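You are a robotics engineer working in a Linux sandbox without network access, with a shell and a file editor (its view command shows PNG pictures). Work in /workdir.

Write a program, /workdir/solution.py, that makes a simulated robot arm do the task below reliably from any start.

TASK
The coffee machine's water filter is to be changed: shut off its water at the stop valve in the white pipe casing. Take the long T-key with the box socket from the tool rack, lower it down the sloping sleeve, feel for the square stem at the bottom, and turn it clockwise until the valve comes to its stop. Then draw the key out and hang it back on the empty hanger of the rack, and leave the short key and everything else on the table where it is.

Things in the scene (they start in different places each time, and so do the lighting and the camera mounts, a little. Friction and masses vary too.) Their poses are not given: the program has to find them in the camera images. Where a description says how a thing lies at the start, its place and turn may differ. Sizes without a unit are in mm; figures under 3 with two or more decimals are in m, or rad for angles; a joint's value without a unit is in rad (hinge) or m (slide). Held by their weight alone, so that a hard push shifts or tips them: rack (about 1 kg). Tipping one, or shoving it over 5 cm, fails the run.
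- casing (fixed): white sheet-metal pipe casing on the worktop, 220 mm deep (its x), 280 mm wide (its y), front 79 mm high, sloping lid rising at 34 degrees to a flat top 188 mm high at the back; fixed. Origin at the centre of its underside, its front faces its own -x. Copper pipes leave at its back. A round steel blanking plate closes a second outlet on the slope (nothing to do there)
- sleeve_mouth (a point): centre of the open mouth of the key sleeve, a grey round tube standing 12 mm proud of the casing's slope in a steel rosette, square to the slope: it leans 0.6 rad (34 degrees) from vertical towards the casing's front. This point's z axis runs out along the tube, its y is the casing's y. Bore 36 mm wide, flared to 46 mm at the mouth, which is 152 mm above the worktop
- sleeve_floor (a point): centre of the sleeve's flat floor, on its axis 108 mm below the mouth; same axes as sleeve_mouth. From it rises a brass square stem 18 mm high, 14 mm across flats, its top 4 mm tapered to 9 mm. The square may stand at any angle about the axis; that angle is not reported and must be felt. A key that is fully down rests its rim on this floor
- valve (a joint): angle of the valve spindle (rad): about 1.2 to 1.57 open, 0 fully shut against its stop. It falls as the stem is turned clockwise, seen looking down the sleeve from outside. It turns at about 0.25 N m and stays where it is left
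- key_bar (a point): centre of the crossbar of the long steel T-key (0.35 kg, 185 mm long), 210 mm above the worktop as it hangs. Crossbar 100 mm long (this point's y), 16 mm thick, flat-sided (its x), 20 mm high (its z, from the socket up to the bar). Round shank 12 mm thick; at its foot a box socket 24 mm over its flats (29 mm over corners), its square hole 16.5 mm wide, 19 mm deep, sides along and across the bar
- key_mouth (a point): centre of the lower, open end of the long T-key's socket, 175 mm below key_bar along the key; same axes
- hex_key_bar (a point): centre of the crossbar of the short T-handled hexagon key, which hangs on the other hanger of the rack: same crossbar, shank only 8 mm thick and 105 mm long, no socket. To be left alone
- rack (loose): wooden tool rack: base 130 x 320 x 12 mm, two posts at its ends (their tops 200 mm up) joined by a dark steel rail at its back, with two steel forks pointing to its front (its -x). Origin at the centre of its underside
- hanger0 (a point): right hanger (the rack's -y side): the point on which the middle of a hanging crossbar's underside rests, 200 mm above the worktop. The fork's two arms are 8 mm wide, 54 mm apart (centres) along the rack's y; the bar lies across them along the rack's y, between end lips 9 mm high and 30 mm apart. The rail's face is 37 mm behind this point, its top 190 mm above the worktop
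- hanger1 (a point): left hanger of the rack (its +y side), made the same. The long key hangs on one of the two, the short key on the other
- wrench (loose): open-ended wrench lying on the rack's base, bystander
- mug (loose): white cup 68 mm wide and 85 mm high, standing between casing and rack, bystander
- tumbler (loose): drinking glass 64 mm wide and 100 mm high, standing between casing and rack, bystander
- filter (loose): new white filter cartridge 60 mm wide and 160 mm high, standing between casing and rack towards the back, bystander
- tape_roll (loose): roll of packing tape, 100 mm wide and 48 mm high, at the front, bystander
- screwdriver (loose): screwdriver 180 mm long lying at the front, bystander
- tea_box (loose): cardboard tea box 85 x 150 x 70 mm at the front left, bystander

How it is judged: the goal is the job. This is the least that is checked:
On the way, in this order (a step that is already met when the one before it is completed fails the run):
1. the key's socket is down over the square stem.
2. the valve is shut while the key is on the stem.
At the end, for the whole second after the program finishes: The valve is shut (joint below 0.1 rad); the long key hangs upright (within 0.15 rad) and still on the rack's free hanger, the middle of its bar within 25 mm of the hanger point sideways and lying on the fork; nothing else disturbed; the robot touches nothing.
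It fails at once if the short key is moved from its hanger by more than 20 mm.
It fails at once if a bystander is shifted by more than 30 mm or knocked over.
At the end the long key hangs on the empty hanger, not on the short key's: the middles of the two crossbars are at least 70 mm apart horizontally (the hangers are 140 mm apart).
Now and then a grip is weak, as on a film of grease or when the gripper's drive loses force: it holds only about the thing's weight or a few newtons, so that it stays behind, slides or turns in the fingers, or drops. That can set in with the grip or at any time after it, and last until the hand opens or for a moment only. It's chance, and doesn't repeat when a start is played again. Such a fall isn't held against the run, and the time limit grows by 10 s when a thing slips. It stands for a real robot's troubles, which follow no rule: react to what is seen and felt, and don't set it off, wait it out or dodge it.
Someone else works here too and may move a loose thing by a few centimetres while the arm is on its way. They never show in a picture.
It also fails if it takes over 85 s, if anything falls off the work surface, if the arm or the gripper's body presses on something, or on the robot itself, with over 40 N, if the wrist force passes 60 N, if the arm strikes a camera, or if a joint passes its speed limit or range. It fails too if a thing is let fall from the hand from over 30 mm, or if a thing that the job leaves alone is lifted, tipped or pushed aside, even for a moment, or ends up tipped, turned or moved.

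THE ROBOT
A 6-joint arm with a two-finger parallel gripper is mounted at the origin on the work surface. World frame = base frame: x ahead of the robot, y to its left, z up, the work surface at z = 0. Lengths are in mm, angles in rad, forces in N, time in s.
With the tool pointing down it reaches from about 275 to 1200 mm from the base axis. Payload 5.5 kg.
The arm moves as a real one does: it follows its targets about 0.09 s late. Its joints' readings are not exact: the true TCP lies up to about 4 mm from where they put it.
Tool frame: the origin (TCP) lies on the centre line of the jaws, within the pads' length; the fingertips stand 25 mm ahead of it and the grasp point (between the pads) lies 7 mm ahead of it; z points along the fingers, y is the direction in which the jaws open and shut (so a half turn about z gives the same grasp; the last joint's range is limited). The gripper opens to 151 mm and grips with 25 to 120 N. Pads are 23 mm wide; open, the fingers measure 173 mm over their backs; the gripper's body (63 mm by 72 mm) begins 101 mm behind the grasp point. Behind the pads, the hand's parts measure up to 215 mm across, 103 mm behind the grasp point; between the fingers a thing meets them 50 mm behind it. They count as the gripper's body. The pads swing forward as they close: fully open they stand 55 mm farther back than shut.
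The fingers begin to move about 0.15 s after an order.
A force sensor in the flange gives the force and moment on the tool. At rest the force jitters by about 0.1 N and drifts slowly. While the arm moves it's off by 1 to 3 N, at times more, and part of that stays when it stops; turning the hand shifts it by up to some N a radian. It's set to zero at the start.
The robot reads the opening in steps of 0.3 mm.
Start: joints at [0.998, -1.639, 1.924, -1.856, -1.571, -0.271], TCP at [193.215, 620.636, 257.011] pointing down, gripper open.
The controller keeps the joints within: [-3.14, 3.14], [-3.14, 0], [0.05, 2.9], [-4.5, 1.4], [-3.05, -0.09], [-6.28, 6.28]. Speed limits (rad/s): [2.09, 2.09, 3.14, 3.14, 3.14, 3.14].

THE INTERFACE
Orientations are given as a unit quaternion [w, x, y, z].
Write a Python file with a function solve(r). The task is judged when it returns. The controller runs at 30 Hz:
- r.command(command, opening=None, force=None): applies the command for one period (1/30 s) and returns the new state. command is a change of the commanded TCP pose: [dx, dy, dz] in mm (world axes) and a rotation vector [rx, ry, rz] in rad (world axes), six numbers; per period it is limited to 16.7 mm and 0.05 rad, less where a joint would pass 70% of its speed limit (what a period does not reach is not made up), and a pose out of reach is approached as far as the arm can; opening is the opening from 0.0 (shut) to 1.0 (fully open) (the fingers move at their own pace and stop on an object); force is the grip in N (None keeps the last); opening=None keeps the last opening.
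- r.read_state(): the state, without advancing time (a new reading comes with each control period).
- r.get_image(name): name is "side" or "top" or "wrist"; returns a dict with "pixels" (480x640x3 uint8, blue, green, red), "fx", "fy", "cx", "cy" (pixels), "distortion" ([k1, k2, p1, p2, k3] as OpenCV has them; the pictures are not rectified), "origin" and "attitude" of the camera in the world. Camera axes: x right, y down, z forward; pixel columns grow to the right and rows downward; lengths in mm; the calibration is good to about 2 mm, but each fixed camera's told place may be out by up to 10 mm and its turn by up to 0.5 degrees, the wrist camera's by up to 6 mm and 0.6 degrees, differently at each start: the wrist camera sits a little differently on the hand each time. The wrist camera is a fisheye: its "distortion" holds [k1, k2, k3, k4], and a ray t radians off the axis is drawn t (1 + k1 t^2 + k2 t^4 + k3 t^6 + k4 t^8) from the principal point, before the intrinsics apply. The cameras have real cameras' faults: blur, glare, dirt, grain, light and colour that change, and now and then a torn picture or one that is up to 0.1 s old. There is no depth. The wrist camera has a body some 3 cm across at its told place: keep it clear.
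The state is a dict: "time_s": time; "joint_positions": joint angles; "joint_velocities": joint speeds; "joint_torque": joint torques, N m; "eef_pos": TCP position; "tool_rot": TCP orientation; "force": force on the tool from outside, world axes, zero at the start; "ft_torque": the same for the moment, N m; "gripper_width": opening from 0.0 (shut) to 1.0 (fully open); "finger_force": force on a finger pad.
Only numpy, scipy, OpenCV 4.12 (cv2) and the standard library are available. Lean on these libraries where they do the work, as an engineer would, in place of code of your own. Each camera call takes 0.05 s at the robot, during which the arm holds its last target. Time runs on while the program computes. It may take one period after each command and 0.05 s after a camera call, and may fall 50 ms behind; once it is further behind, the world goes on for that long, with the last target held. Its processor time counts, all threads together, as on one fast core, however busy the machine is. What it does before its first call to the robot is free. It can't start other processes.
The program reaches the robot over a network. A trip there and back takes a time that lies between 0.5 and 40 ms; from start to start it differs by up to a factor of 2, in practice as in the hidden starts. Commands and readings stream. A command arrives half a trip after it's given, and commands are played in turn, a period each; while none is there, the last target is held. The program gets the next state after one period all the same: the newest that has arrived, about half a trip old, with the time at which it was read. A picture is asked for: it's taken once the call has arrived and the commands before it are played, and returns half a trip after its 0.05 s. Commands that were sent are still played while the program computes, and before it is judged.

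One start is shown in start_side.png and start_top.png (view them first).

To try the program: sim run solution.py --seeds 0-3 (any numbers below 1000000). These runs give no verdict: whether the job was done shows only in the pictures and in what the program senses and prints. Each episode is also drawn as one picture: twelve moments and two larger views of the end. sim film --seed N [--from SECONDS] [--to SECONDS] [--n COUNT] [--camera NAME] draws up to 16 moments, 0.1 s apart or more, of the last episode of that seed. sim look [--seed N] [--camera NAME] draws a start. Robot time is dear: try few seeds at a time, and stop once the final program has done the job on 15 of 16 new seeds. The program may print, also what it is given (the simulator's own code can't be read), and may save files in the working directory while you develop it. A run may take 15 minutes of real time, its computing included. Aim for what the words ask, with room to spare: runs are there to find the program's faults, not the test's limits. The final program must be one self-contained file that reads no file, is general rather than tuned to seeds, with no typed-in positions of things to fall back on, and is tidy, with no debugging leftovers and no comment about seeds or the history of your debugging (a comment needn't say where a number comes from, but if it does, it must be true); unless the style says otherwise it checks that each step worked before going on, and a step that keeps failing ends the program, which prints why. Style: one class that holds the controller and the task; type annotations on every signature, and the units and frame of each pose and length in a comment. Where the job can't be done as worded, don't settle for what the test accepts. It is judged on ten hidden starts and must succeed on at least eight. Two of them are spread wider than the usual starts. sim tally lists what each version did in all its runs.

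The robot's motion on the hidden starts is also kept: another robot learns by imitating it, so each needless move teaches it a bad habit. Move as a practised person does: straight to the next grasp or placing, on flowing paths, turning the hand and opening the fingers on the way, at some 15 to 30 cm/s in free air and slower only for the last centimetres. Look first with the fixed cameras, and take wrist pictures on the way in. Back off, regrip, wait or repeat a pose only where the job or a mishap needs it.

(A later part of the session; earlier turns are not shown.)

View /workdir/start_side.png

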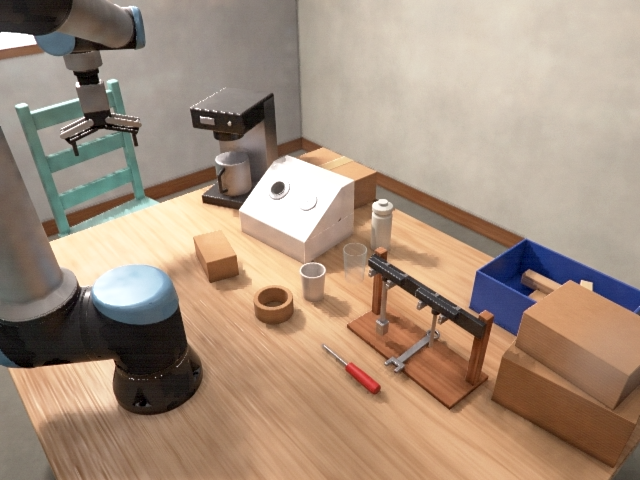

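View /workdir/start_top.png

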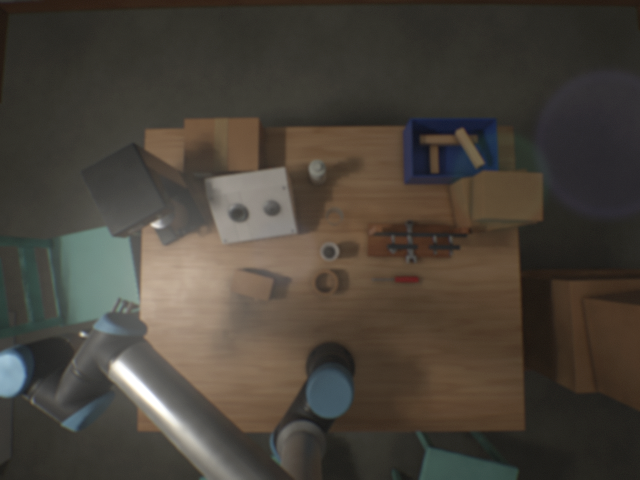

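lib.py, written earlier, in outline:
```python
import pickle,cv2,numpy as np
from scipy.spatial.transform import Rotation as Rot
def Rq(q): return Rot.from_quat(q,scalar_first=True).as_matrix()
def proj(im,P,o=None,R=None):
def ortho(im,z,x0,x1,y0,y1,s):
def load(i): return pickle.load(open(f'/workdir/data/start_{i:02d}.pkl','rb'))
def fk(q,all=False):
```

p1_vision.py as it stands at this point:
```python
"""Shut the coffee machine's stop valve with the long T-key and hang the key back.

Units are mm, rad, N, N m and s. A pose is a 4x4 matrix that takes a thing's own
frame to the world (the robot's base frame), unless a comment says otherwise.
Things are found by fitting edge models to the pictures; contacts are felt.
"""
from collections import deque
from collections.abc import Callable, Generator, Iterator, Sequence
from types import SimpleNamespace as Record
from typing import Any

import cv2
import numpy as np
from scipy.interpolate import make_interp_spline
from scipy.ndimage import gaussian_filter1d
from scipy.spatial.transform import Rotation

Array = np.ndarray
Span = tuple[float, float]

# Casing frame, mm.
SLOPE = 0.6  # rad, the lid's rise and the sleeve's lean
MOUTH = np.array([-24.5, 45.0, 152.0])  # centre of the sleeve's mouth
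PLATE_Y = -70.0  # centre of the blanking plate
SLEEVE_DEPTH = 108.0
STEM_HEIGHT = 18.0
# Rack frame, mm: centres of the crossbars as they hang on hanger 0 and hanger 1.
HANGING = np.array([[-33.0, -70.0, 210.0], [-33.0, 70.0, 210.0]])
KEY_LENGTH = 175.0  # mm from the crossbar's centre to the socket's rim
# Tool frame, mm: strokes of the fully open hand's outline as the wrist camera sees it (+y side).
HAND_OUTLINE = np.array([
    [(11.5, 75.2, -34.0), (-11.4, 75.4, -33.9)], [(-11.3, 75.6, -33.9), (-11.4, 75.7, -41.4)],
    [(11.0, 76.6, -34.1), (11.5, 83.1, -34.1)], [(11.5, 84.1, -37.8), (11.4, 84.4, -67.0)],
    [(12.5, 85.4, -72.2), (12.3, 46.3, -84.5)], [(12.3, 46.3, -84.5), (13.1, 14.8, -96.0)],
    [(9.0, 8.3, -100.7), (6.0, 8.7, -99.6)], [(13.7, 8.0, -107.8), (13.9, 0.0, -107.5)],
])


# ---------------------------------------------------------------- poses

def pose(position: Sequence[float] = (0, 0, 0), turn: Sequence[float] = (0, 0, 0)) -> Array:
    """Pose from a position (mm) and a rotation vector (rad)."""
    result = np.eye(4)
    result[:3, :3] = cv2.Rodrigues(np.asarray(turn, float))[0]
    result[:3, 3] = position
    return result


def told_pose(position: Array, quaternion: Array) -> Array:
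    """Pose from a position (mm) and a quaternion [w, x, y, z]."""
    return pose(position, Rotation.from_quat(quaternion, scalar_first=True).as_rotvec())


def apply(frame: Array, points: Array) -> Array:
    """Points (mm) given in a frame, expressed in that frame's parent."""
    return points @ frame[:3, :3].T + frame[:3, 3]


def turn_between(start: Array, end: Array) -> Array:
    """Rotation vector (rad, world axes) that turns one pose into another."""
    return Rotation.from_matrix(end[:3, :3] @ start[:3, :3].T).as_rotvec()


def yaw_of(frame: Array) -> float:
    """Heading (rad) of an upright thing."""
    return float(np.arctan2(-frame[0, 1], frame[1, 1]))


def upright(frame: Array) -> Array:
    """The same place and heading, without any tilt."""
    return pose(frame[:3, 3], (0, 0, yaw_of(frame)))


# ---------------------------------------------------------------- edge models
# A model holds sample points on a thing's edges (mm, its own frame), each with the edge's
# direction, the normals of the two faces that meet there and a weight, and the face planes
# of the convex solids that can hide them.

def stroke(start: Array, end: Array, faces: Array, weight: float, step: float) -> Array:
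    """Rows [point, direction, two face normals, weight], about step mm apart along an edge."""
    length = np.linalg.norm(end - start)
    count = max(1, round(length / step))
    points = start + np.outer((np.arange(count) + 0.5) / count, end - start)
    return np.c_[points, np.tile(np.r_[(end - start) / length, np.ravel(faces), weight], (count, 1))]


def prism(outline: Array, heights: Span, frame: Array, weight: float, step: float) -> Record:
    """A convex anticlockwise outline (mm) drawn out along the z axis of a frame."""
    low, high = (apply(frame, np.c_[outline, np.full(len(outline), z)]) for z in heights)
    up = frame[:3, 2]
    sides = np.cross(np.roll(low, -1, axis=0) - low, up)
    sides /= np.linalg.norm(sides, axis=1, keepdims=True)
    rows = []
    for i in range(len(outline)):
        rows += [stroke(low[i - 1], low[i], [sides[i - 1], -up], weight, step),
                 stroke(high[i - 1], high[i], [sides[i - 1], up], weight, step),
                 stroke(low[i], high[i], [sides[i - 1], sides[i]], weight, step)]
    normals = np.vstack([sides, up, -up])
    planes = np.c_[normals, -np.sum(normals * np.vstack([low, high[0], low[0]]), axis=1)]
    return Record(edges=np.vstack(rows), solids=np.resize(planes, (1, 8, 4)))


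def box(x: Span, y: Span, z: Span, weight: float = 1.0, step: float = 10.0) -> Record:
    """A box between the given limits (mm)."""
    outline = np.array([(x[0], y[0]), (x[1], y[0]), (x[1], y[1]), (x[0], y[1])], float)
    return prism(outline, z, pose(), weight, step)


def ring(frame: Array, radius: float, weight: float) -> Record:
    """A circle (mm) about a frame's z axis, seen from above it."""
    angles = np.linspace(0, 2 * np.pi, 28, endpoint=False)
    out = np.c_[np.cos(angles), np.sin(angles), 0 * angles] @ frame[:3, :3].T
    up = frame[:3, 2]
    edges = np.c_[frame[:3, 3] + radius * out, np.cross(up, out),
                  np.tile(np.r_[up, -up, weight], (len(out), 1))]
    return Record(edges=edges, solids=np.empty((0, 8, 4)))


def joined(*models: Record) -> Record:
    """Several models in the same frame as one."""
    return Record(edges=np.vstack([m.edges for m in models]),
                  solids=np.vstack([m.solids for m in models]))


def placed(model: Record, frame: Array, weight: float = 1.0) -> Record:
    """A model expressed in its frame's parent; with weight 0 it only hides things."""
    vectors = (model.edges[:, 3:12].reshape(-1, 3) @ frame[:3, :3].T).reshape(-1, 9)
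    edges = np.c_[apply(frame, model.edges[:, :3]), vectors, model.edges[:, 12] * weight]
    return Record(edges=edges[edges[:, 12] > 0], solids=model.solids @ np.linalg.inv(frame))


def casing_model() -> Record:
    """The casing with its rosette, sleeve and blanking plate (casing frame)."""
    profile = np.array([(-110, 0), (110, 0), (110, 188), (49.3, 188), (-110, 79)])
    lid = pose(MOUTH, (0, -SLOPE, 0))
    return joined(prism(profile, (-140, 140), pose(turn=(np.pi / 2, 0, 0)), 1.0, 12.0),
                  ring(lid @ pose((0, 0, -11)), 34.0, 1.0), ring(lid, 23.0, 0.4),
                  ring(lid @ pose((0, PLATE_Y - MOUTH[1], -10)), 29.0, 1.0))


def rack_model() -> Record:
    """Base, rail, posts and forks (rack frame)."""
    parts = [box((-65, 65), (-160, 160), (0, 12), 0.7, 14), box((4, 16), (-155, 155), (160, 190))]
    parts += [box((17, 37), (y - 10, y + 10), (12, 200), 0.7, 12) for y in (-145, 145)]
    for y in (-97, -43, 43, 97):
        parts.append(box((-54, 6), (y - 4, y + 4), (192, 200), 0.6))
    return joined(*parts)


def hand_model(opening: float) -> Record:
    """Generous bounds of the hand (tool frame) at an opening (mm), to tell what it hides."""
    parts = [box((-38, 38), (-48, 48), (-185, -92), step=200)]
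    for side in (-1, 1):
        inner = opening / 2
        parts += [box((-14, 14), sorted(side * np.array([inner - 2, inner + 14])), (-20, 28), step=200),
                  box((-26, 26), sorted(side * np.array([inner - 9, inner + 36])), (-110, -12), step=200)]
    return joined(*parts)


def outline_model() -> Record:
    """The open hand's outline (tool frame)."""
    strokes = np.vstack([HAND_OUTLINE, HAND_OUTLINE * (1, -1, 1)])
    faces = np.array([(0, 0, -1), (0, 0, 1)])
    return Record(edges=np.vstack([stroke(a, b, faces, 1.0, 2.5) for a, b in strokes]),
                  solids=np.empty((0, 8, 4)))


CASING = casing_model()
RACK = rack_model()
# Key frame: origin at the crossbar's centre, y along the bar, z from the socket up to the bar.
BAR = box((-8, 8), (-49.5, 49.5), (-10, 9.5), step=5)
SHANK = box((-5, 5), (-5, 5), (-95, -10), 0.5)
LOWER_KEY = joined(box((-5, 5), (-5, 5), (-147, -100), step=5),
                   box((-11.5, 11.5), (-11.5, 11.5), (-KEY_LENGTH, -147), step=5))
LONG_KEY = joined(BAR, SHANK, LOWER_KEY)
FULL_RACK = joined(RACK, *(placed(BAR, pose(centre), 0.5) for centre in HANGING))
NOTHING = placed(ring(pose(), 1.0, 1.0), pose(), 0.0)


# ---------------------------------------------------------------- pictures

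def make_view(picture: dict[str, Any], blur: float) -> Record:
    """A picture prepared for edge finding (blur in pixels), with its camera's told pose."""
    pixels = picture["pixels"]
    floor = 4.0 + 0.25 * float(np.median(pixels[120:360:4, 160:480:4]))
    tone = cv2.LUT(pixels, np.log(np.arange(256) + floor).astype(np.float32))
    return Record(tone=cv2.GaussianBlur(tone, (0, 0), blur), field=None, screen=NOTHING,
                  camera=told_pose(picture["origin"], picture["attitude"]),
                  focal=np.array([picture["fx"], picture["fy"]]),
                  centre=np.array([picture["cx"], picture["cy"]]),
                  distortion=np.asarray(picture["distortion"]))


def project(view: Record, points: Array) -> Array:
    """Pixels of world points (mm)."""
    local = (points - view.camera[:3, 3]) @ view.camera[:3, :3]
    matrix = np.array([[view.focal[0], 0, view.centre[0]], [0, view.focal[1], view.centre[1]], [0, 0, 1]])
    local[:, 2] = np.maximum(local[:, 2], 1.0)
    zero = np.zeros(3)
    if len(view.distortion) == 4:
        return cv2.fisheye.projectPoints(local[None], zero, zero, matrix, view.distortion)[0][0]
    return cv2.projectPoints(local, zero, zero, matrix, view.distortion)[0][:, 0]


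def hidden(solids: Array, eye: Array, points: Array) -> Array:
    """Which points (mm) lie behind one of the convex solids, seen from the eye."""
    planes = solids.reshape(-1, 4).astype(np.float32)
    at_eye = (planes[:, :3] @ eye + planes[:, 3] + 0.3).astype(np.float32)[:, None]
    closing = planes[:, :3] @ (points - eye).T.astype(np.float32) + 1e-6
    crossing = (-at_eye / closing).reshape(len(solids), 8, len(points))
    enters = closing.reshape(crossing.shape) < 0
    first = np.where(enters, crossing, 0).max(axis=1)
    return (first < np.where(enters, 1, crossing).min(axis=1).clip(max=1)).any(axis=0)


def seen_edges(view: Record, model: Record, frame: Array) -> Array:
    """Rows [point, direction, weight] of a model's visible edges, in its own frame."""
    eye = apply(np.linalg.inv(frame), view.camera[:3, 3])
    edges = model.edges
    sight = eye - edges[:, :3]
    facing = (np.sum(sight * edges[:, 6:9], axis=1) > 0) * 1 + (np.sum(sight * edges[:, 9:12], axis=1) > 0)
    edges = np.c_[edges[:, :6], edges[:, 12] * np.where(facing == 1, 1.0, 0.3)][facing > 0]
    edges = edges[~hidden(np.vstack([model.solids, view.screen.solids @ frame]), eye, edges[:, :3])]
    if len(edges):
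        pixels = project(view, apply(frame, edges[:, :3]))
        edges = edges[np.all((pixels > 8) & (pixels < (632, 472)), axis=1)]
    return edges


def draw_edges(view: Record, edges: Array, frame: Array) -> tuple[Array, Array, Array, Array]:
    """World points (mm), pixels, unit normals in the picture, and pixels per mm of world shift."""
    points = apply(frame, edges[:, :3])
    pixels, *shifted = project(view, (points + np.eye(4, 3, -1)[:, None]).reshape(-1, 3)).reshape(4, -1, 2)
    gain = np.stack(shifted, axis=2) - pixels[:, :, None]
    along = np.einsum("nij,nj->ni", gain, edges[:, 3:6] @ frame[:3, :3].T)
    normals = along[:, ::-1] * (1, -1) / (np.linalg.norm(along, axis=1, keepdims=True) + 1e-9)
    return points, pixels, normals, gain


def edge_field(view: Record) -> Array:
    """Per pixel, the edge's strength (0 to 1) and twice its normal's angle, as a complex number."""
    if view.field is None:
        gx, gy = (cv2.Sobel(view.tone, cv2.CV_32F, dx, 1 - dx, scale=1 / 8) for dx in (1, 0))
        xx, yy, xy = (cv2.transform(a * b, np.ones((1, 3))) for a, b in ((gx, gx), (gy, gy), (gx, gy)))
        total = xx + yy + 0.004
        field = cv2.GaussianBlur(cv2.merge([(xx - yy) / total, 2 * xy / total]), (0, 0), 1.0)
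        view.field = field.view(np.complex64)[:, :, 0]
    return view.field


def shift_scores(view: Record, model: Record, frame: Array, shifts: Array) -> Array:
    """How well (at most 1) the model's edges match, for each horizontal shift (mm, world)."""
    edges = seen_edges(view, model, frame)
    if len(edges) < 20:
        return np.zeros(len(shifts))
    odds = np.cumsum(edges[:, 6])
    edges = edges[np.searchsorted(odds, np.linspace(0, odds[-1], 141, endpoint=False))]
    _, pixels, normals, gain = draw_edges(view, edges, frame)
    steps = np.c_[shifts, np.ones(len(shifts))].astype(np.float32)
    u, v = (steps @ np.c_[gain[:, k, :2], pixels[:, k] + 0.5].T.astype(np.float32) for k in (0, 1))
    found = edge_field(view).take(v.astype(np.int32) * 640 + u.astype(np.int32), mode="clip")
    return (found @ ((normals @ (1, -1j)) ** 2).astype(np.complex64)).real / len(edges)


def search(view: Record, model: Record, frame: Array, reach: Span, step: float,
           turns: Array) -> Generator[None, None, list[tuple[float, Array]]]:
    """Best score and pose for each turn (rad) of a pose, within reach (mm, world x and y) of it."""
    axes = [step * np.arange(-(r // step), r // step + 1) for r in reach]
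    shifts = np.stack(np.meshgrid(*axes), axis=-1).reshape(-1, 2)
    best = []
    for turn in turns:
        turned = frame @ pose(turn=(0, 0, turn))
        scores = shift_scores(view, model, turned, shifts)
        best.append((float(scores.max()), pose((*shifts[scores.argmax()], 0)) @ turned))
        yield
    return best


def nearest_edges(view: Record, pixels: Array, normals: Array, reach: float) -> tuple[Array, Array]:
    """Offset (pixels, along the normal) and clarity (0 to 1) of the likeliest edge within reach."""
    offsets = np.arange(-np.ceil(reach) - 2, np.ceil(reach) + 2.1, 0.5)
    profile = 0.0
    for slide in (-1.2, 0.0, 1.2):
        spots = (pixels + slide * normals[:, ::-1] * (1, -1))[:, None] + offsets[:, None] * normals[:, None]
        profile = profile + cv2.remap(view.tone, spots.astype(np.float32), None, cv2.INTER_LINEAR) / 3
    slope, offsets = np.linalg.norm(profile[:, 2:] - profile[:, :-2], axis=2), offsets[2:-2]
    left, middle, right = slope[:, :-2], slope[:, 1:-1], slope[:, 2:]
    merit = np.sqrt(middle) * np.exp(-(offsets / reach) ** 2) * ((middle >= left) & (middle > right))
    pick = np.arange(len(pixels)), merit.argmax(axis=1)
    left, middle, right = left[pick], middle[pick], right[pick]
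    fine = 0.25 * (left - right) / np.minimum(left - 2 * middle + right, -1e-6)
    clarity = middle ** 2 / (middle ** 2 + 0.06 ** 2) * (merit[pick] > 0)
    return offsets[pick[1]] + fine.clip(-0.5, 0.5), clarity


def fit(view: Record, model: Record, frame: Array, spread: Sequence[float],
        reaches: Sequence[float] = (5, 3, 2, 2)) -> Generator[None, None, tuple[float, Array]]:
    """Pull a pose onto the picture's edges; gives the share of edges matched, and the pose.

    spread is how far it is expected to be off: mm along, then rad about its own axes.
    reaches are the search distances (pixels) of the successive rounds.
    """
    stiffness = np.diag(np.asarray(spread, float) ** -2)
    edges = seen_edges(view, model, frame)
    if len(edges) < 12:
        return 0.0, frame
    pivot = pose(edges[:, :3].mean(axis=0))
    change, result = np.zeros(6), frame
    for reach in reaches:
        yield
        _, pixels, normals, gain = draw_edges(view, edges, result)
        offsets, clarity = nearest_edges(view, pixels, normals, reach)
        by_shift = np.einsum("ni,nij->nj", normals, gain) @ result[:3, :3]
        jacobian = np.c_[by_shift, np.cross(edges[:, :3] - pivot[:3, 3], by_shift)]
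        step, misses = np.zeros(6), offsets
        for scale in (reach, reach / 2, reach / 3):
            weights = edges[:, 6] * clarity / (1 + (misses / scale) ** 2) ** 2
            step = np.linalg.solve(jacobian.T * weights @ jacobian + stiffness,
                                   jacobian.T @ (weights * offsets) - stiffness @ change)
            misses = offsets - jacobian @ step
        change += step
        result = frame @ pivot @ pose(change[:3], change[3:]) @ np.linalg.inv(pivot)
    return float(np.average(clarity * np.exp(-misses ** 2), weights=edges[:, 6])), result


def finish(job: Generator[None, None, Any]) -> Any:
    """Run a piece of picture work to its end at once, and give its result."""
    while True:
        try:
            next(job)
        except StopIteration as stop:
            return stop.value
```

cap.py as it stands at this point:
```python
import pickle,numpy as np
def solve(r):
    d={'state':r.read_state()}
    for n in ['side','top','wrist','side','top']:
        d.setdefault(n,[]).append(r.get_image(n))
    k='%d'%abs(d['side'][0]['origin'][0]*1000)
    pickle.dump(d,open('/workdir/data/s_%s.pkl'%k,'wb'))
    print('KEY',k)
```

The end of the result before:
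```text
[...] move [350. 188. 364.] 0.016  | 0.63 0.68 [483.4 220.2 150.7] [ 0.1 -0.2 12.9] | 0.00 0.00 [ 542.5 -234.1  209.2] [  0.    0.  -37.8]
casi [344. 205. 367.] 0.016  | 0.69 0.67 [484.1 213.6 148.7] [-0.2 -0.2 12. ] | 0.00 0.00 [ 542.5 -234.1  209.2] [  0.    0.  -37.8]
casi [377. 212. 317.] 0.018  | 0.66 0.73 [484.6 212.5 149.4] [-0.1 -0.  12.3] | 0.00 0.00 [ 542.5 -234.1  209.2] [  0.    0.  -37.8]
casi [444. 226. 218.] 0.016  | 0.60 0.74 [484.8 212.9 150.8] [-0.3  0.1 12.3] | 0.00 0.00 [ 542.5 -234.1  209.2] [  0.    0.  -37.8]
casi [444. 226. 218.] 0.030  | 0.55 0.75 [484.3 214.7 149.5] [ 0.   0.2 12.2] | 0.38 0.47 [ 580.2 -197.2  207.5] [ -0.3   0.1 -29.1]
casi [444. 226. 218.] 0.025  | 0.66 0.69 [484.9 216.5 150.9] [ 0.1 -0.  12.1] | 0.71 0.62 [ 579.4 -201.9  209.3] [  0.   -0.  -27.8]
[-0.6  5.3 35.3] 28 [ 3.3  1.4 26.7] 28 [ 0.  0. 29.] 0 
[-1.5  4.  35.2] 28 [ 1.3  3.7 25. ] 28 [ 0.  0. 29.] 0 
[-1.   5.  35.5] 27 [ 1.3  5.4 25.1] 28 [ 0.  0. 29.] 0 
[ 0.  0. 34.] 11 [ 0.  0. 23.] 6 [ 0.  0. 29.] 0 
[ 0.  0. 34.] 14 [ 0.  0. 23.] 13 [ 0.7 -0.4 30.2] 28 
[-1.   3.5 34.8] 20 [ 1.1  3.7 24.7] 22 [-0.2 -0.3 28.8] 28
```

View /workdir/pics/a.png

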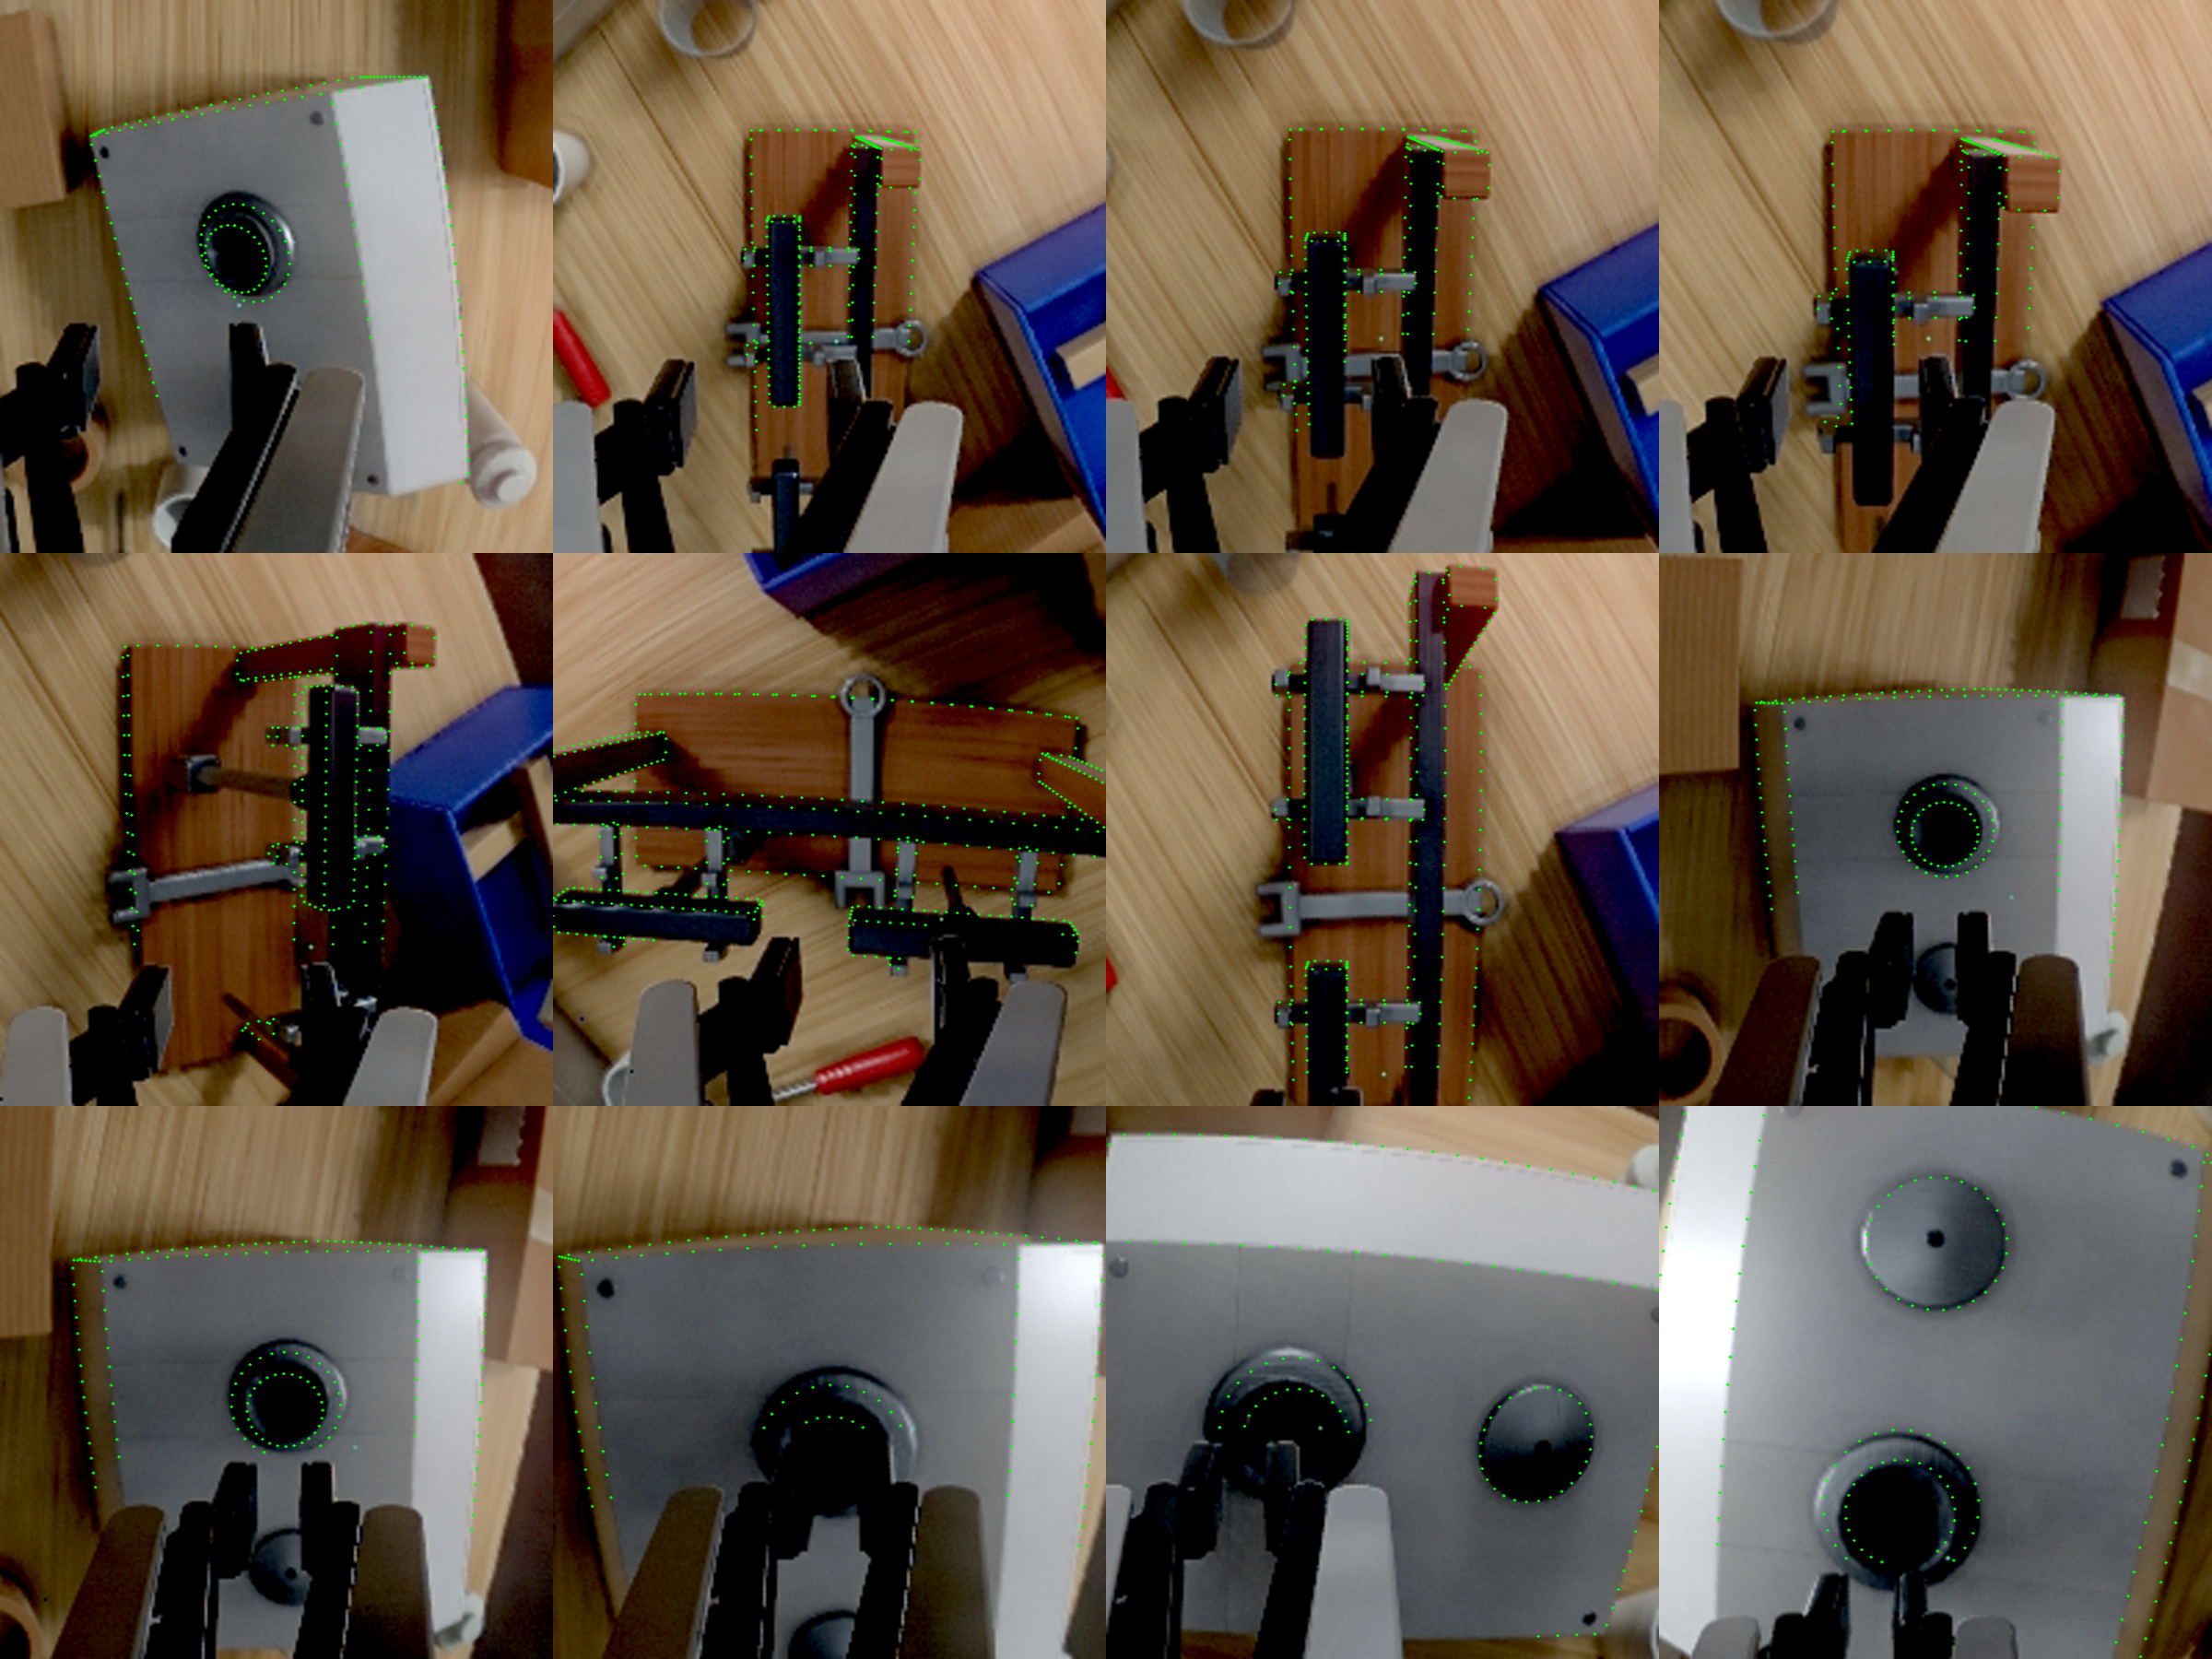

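```bash
cd /workdir; python3 - <<'E'
import re
t=open('p1_vision.py').read()
t=t.replace("[-24.5, 45.0, 152.0]","[-24.5, 50.0, 152.0]").replace("34.0, 1.0), ring(lid, 23.0, 0.4)","35.0, 1.0), ring(lid, 24.5, 0.3)")
t=t[:t.index("def finish(")].rstrip()+"\n"
t=t.replace("        yield\n","").replace("Generator[None, None, list[tuple[float, Array]]]","list[tuple[float, Array]]").replace("Generator[None, None, tuple[float, Array]]","tuple[float, Array]")
t=t.replace("from collections.abc import Callable, Generator, Iterator, Sequence","from collections.abc import Callable, Sequence").replace("from scipy.interpolate import make_interp_spline\nfrom scipy.ndimage import gaussian_filter1d\n","").replace("from types import","from itertools import product\nfrom types import")
t=t.replace("""    odds = np.cumsum(edges[:, 6])
""","""    odds = np.cumsum(edges[:, 6])
    in_view = min(1.0, odds[-1] / (0.1 * model.edges[:, 12].sum()))
""").replace("    return (found @ ((normals","    return in_view * (found @ ((normals").replace("if len(edges) < 20:","if len(edges) < 6:")
t=t.replace("(-147, -100)","(-150, -100)").replace("(-KEY_LENGTH, -147)","(-KEY_LENGTH, -150)")
open('p1_vision.py','w').write(t)
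E
cat > p2_task.py <<'E'


def locate(views: Sequence[Record], model: Record, clear_of: Array | None = None) -> list[Array]:
    """A thing's pose as each fixed camera shows it, searched for over the whole worktop."""
    candidates = []
    for view in views:
        found = []
        for x, y in product((450, 690), (-400, -135, 135, 400)):
            found += search(view, model, pose((x, y, 0)), (126, 140), 7, np.arange(-1.04, 1.05, 0.08))
        kept = []
        for _, frame in sorted(found, key=lambda item: -item[0]):
            free = clear_of is None or np.linalg.norm(frame[:2, 3] - clear_of[:2, 3]) > 220
            if free and len(kept) < 3 and all(np.linalg.norm(frame[:2, 3] - k[:2, 3]) > 25 for k in kept):
                kept.append(frame)
        candidates += kept
    results = [[track(view, model, frame, 30) for view in views] for frame in candidates]
    best = max(results, key=lambda result: sum(score for score, _ in result))
    if sum(score for score, _ in best) < 0.4:
        raise RuntimeError("the fixed cameras do not show the rack and the casing clearly")
    surest = max(best, key=lambda item: item[0])[1]
    return [frame if score > 0.2 else surest for score, frame in best]


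def track(view: Record, model: Record, frame: Array, reach: float) -> tuple[float, Array]:
    """Score and pose of a thing standing on the worktop within reach (mm) of a known pose."""
    start = pose((*frame[:2, 3], 0), (0, 0, yaw_of(frame)))
    turns = 0.05 * np.arange(-(reach // 12), reach // 12 + 1)
    _, frame = max(search(view, model, start, (reach, reach), 3, turns), key=lambda item: item[0])
    _, frame = fit(view, model, frame, (6, 6, 4, 0.008, 0.008, 0.04))
    return float(shift_scores(view, model, frame, np.zeros((1, 2)))[0]), frame


# ---------------------------------------------------------------- the robot

PERIOD = 1 / 30  # s
FULL_OPENING = 151.0  # mm
OPEN = 40.0  # mm, passes the crossbar and stays clear of the rail
GRIP = 100.0  # N
FREE_SPEED = 280.0  # mm/s
FREE_TURN = 1.2  # rad/s
SMOOTHING = np.hanning(14)[1:-1] / np.hanning(14).sum()  # weights that round the path's corners
# The tool's pose in the key frame: from above, jaws across the crossbar.
HOLD = pose((0, 0, 4), (np.pi / np.sqrt(2), np.pi / np.sqrt(2), 0))
SOCKET_LEVER = 0.436  # m from the force sensor to the socket's rim


class ValveTask:
    """Controller and task: fetch the long key, shut the valve, hang the key back."""

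    def __init__(self, robot: Any) -> None:
        self.robot = robot
        self.hand_outline = outline_model()
        self.state = robot.read_state()
        self.target = self.hand()  # commanded tool pose
        self.trail = deque([self.target] * len(SMOOTHING), len(SMOOTHING))  # unsmoothed tool poses
        self.wrenches = deque(maxlen=5)  # latest force (N) and moment (N m) readings, world axes
        self.opening = FULL_OPENING  # commanded, mm
        self.hold = HOLD  # tool pose in the key frame
        self.holding = False
        self.told_mount = self.mount = pose()  # wrist camera's pose in the tool frame: told, measured
        self.rack = self.sleeve = self.key = pose()
        self.casing = pose()
        self.votes = np.zeros(2)  # evidence for the long key on each hanger
        self.hanger = 0

    def log(self, *a):
        print("%.2f" % self.state["time_s"], *[np.round(x, 2) if not isinstance(x, str) else x for x in a])

    # ------------------------------------------------------------ sensing

    def hand(self) -> Array:
        """Measured tool pose."""
        return told_pose(self.state["eef_pos"], self.state["tool_rot"])

    def width(self) -> float:
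        """Measured opening, mm."""
        return self.state["gripper_width"] * FULL_OPENING

    def wrench(self, count: int) -> Array:
        """Mean of the latest force (N) and moment (N m) readings, world axes."""
        return np.mean(list(self.wrenches)[-count:], axis=0)

    # ------------------------------------------------------------ moving

    def step(self, goal: Array) -> None:
        """Command a tool pose for one period."""
        shift, turn = goal[:3, 3] - self.target[:3, 3], turn_between(self.target, goal)
        self.state = self.robot.command(np.r_[shift, turn], self.opening / FULL_OPENING, GRIP)
        self.target = goal
        self.wrenches.append(np.r_[self.state["force"], self.state["ft_torque"]])

    def lead(self, point: Array) -> None:
        """Add a tool pose to the path, and command the smoothed path for one period."""
        self.trail.append(point)
        mean = np.tensordot(SMOOTHING, self.trail, 1)
        u, _, v = np.linalg.svd(mean[:3, :3])
        mean[:3, :3] = u @ v
        self.step(mean)

    def glide(self, goal: Array, speed: float = FREE_SPEED, short: float = 0.0) -> None:
        """Head for a tool pose (mm/s), up to short mm before it; the next move flows on from there."""
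        while True:
            here = self.trail[-1]
            shift, turn = goal[:3, 3] - here[:3, 3], turn_between(here, goal)
            periods = max(np.linalg.norm(shift) / speed, np.linalg.norm(turn) / FREE_TURN) / PERIOD
            if periods < 1e-3 or np.linalg.norm(shift) < short:
                return
            share = 1 / np.ceil(periods)
            point = pose(turn=share * turn) @ here
            point[:3, 3] = here[:3, 3] + share * shift
            self.lead(point)

    def settle(self, periods: int = len(SMOOTHING)) -> None:
        """Let the path run out."""
        for _ in range(periods):
            self.lead(self.trail[-1])

    def steer(self, goal: Array) -> None:
        """Command a tool pose for one period without smoothing, as feeling needs."""
        self.trail.extend([goal] * len(SMOOTHING))
        self.step(goal)

    # ------------------------------------------------------------ looking

    def survey(self) -> None:
        """Find casing and rack with the fixed cameras, and the wrist camera's place on the hand."""
        top, side = (make_view(self.robot.get_image(name), 0.8) for name in ("top", "side"))
        wrist = make_view(self.robot.get_image("wrist"), 0.7)
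        casings = locate((top, side), CASING)
        side.screen = placed(CASING, casings[1], 0)
        racks = locate((top, side), FULL_RACK, casings[0])
        self.casing, self.rack = upright(casings[0]), upright(racks[0])
        self.vote(side, racks[1])
        self.told_mount = wrist.camera = np.linalg.inv(self.hand()) @ wrist.camera
        share, offset = max((fit(wrist, self.hand_outline, pose(start), (3, 3, 3, 0.005, 0.005, 0.005), (5, 4, 3, 2, 2))
                             for start in product((-4, 0, 4), repeat=3)), key=lambda item: item[0])
        self.mount = np.linalg.inv(offset) @ self.told_mount
        self.log("survey", share, self.mount[:3, 3] - self.told_mount[:3, 3], self.rack[:2, 3], self.casing[:2, 3], self.votes)

    def wrist_view(self) -> Record:
        """A wrist picture with the measured mount, and with what hand and key hide in it."""
        view = make_view(self.robot.get_image("wrist"), 0.7)
        view.hand = view.camera @ np.linalg.inv(self.told_mount)
        view.camera = view.hand @ self.mount
        view.screen = placed(hand_model(self.width()), view.hand, 0)
        if self.holding:
            view.screen = joined(view.screen, placed(LONG_KEY, view.hand @ np.linalg.inv(self.hold), 0))
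        return view

    def vote(self, view: Record, rack: Array) -> None:
        """Weigh on which hanger a long shank with a socket shows."""
        scores = []
        for centre in HANGING:
            model = joined(LOWER_KEY, placed(FULL_RACK, pose(-centre), 0))
            scores.append(search(view, model, rack @ pose(centre), (4, 4), 1, [0.0])[0][0])
        self.votes += scores
        self.hanger = int(self.votes.argmax())
        self.log("vote", scores)

    def look_at_rack(self, vote: bool = False) -> None:
        view = self.wrist_view()
        model = joined(RACK, placed(BAR, pose(HANGING[1 - self.hanger]), 0.5)) if self.holding else FULL_RACK
        score, rack = track(view, model, self.rack, 54)
        self.log("rack", score, apply(rack, HANGING[self.hanger]), np.degrees(yaw_of(rack)), "hand", view.hand[:3, 3])
        if score < 0.35:
            return
        if vote:
            self.vote(view, rack)
        hanging = rack @ pose(HANGING[self.hanger])
        self.rack = upright(hanging) @ pose(-HANGING[self.hanger])
        if not self.holding:
            share, key = fit(view, BAR, hanging, (4, 4, 0.3, 0.002, 0.002, 0.04))
            self.key = upright(key if share > 0.4 else hanging)
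            self.log("key", share, (np.linalg.inv(hanging) @ key)[:3, 3], np.degrees(yaw_of(key) - yaw_of(hanging)))

    def look_at_casing(self) -> None:
        view = self.wrist_view()
        score, casing = track(view, CASING, self.casing, 24)
        self.log("casing", score, apply(casing, MOUTH), np.degrees(yaw_of(casing)), "hand", view.hand[:3, 3])
        if score > 0.35:
            self.casing = upright(casing @ pose(MOUTH)) @ pose(-MOUTH)

    # ------------------------------------------------------------ places

    def at_hanger(self, front: float = 0.0, along: float = 0.0, up: float = 0.0, spin: float = 0.0) -> Array:
        """Tool pose that holds the key off its hanging place (mm, rack axes), spun about its shank (rad)."""
        return self.rack @ pose(HANGING[self.hanger] + (-front, along, up), (0, 0, spin)) @ self.hold

    def in_sleeve(self, depth: float, spin: float = 0.0, aside: Sequence[float] = (0, 0)) -> Array:
        """Tool pose with the socket's rim depth mm below the mouth and aside mm off the axis
        (sleeve's x and y), the key turned clockwise by spin rad."""
        sleeve = self.casing @ pose(MOUTH, (0, -SLOPE, 0))
        return sleeve @ pose((*aside, KEY_LENGTH - depth), (0, 0, -spin)) @ self.hold

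    def over_sleeve(self, spin: float = 0.0) -> Array:
        """Tool pose with the socket clear above the casing, not yet leaning fully."""
        rim = self.casing @ pose(MOUTH + (-30, 0, 75), (0, -0.7 * SLOPE, 0))
        return rim @ pose((0, 0, KEY_LENGTH), (0, 0, -spin)) @ self.hold

    # ------------------------------------------------------------ the job

    def fetch_key(self) -> None:
        self.opening = OPEN
        middle = self.rack @ pose((-150, 0, 330)) @ HOLD
        self.glide(middle, short=130)
        self.look_at_rack(vote=True)
        self.glide(self.at_hanger(front=100, up=110), short=20)
        self.look_at_rack(vote=True)
        self.glide(self.at_hanger(front=10, up=85), 220)
        self.look_at_rack(vote=True)
        self.glide(self.key @ pose((0, 0, 50)) @ HOLD, 120)
        self.look_at_rack()
        self.glide(self.key @ pose((0, 0, 30)) @ HOLD, 60)
        self.look_at_rack()
        self.glide(self.key @ HOLD, 70)
        self.settle(8)
        self.opening = 0.0
        self.settle(8)
        self.look_at_rack()
        for _ in range(20):
            self.settle(1)
        self.holding = True
        self.log("grip", self.width(), self.state["finger_force"], self.wrench(5))

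    def carry_to_sleeve(self) -> None:
        side = np.sign((np.linalg.inv(self.rack) @ self.casing)[1, 3])
        self.glide(self.key @ pose((0, 0, 28)) @ self.hold, 80)
        self.wrist_view()
        self.glide(self.at_hanger(50, 0, 75), 200)
        self.glide(self.at_hanger(80, 45 * side, 205))
        self.glide(self.over_sleeve(), short=90)
        self.look_at_casing()
        self.robot.get_image("side")
        self.glide(self.over_sleeve())
        self.glide(self.in_sleeve(-38), 150)
        self.look_at_casing()
        self.glide(self.in_sleeve(-18), 50)
        self.look_at_casing()
        self.glide(self.in_sleeve(-8), 40)
        self.settle(15)
        self.look_at_casing()

    def feel(self, speed: float, rate: float) -> tuple[float, float]:
        """One period in the sleeve, advancing (mm/s) and turning (rad/s) while yielding sideways."""
        axes = self.in_sleeve(0.0)[:3, :3] @ HOLD[:3, :3].T
        load = self.wrench(2) - self.tare
        push, moment = load[:3] @ axes[:, 2], load[3:] @ axes
        sideways = np.array([-moment[1], moment[0]]) / SOCKET_LEVER
        size = np.linalg.norm(sideways)
        if size > 1.0:
            self.aside += sideways / size * min(1.0 * (size - 1.0), 12.0) * PERIOD
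        self.depth += speed * PERIOD
        self.spin += rate * PERIOD
        self.steer(self.in_sleeve(self.depth, self.spin, self.aside))
        self.robot.note((self.depth, self.spin, *self.aside, push, moment[2], *sideways))
        return push, moment[2]

    def work_valve(self) -> None:
        self.tare, self.depth, self.spin, self.aside = self.wrench(5), -8.0, 0.0, np.zeros(2)
        push = torque = 0.0
        while push < 5 and self.depth < 115:
            push, torque = self.feel(20 if self.depth < 15 else 50 if self.depth < 82 else 6, 0)
        self.log("contact", self.depth)
        while self.depth < 100 and self.spin < 2.2:
            push, torque = self.feel(np.clip((8 - push) * 0.6, -6, 6), 0.4 if push > 3 and torque < 0.2 else 0)
            if self.state["time_s"] > 35:
                return
        self.log("in", self.depth, self.spin)
        while push < 8 and self.depth < 115:
            push, torque = self.feel(6, 0)
        self.log("floor", self.depth)
        start = self.spin
        while torque < 0.8 and self.spin < start + 2.3:
            push, torque = self.feel(np.clip((3 - push) * 0.4, -4, 2), 0.7 if self.spin < start + 1.1 else 0.25)
        self.log("stop", self.spin - start)
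        for _ in range(10):
            self.feel(0, -0.45)
        while self.depth > -10:
            self.feel(-25 if self.depth > 88 else -90, 0)

    def hang_key(self) -> None:
        side = np.sign((np.linalg.inv(self.rack) @ self.casing)[1, 3])
        self.glide(self.over_sleeve(self.spin), 200)
        spin = min((0, np.pi), key=lambda s: np.linalg.norm(turn_between(self.target, self.at_hanger(spin=s))))
        self.glide(self.at_hanger(85, 45 * side, 210, spin), short=20)
        self.look_at_rack()
        self.glide(self.at_hanger(65, 10 * side, 120, spin), 220)
        self.look_at_rack()
        self.glide(self.at_hanger(45, 0, 55, spin), 160)
        self.look_at_rack()
        self.glide(self.at_hanger(0, 0, 28, spin), 100)
        self.look_at_rack()
        self.glide(self.at_hanger(0, 0, 8, spin), 50)
        self.settle()
        self.look_at_rack()
        tare, up = self.wrench(5), 8.0
        while self.wrench(2)[2] - tare[2] < 3 and up > -6:
            up -= 8 * PERIOD
            self.steer(self.at_hanger(0, 0, up, spin))
        self.log("down", up)
        self.opening, self.holding = OPEN, False
        self.settle(18)
        self.glide(self.at_hanger(0, 0, 70, spin), 150)
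        self.settle()
        self.look_at_rack()

    def run(self) -> None:
        self.survey()
        self.fetch_key()
        self.carry_to_sleeve()
        self.work_valve()
        self.hang_key()


def solve(r: Any) -> None:
    """Do the job; if a step keeps failing, say why and stop."""
    try:
        ValveTask(r).run()
    except RuntimeError as error:
        print(f"Stopped: {error}")
E
cat > p3_dev.py <<'E'

import pickle, traceback
class Rec:
    def __init__(s, r): s.r=r; s.log=[]; s.pics=[]
    def read_state(s): return s.r.read_state()
    def command(s,c,o=None,f=None):
        st=s.r.command(c,o,f); s.log.append(dict(st,cmd=np.array(c),op=o)); return st
    def note(s,n): s.log[-1]['note']=n
    def get_image(s,n):
        a=s.r.read_state(); im=s.r.get_image(n); s.pics.append(dict(im=im,name=n,before=a,i=len(s.log))); return im
_solve=solve
def solve(r):
    np.set_printoptions(suppress=True,linewidth=200)
    R=Rec(r)
    try: _solve(R)
    except Exception: print(traceback.format_exc())
    k='%d'%abs(R.pics[0]['im']['origin'][0]*1000)
    pickle.dump(dict(log=R.log,pics=R.pics),open('/workdir/data/s_%s.pkl'%k,'wb')); print('KEY',k)
E
cat > go.sh <<'E'
#!/bin/bash
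cd /workdir; cat p1_vision.py p2_task.py p3_dev.py > dev.py
sim run dev.py --seeds $1 > run.log; cat run.log >> all.log; python3 -c "
from lib import *
getlog('run.log','run')"; cat run.log
E
chmod +x go.sh; ./go.sh 2
```

```text
seed 2: ran (35.29 s, 1.06 s of it while the program computed)
  peaks (forces smoothed over 0.04 s; joint_speed as a share of its limit): {'wrist_N': 20.55, 'joint_speed': 0.54}
  printed:
    0.00 vote [-0.13  0.18]
    0.00 survey 0.91 [ 3.35 -0.92 -2.38] [534.69 190.44] [ 583.29 -261.39] [-0.13  0.18]
    2.36 rack 0.5 [527.38 257.53 208.71] -29.58 hand [293.2  451.19 293.45]
    2.36 vote [0.03 0.47]
    2.36 key 0.63 [2.42 0.53 0.02] 0.59
    2.81 rack 0.39 [523.84 259.38 207.54] -29.41 hand [348.29 370.13 310.68]
    2.81 vote [-0.01  0.53]
    2.81 key 0.38 [ 1.36  1.7  -0.02] 0.52
    3.39 rack 0.41 [523.47 262.77 210.49] -29.53 hand [467.54 292.16 309.43]
    3.39 vote [0.   0.33]
    3.39 key 0.49 [ 0.04 -0.27 -0.  ] -0.61
    3.77 rack 0.54 [525.12 261.65 210.61] -28.73 hand [513.18 266.11 291.64]
    3.77 key 0.82 [ 0.25 -0.46 -0.01] -0.53
    4.22 rack 0.61 [524.96 261.28 208.76] -29.06 hand [523.67 262.12 259.09]
    4.22 key 0.87 [ 0.15 -0.05 -0.01] -0.45
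    5.30 rack 0.57 [525.6  260.84 208.73] -28.4 hand [525.05 261.16 212.71]
    5.30 key 0.73 [-0.62  0.16 -0.01] -1.31
    6.05 grip 11.78 102.68 [-0.68 -0.48  8.48  0.02  0.06  0.  ]
    8.73 casing 0.76 [ 549.17 -207.3   151.94] -9.04 hand [454.02 -36.48 401.89]
    9.63 casing 0.7 [ 552.31 -204.83  150.67] -9.53 hand [ 439.69 -189.71  366.78]
    10.18 casing 0.69 [ 554.23 -204.81  149.35] -9.64 hand [ 434.2  -187.34  322.82]
    11.10 casing 0.72 [ 554.23 -205.11  149.31] -9.7 hand [ 450.   -186.96  303.2 ]
    18.02 contact 108.0
    18.02 in 108.0 0.0
    18.05 floor 108.2
    24.38 stop 2.3
    28.58 rack 0.44 [525.26 264.87 210.2 ] -29.82 hand [434.13 170.71 415.37]
    29.17 rack 0.54 [524.53 263.61 209.8 ] -29.34 hand [446.15 264.66 380.01]
    29.68 rack 0.58 [524.94 262.94 209.69] -29.23 hand [470.41 287.37 313.37]
    30.29 rack 0.58 [524.88 263.11 210.72] -28.98 hand [505.07 274.18 254.77]
    31.18 rack 0.61 [525.69 262.82 210.19] -29.11 hand [524.54 263.08 222.59]
    32.39 down -1.07
    33.89 rack 0.55 [525.15 262.64 208.93] -29.2 hand [525.98 262.89 282.72]
    33.89 key 0.77 [ 0.05  2.39 -0.01] 0.09
    KEY 395083
seed 2 drawn, picture: /workdir/pics/film_28_2.png
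1 run
```

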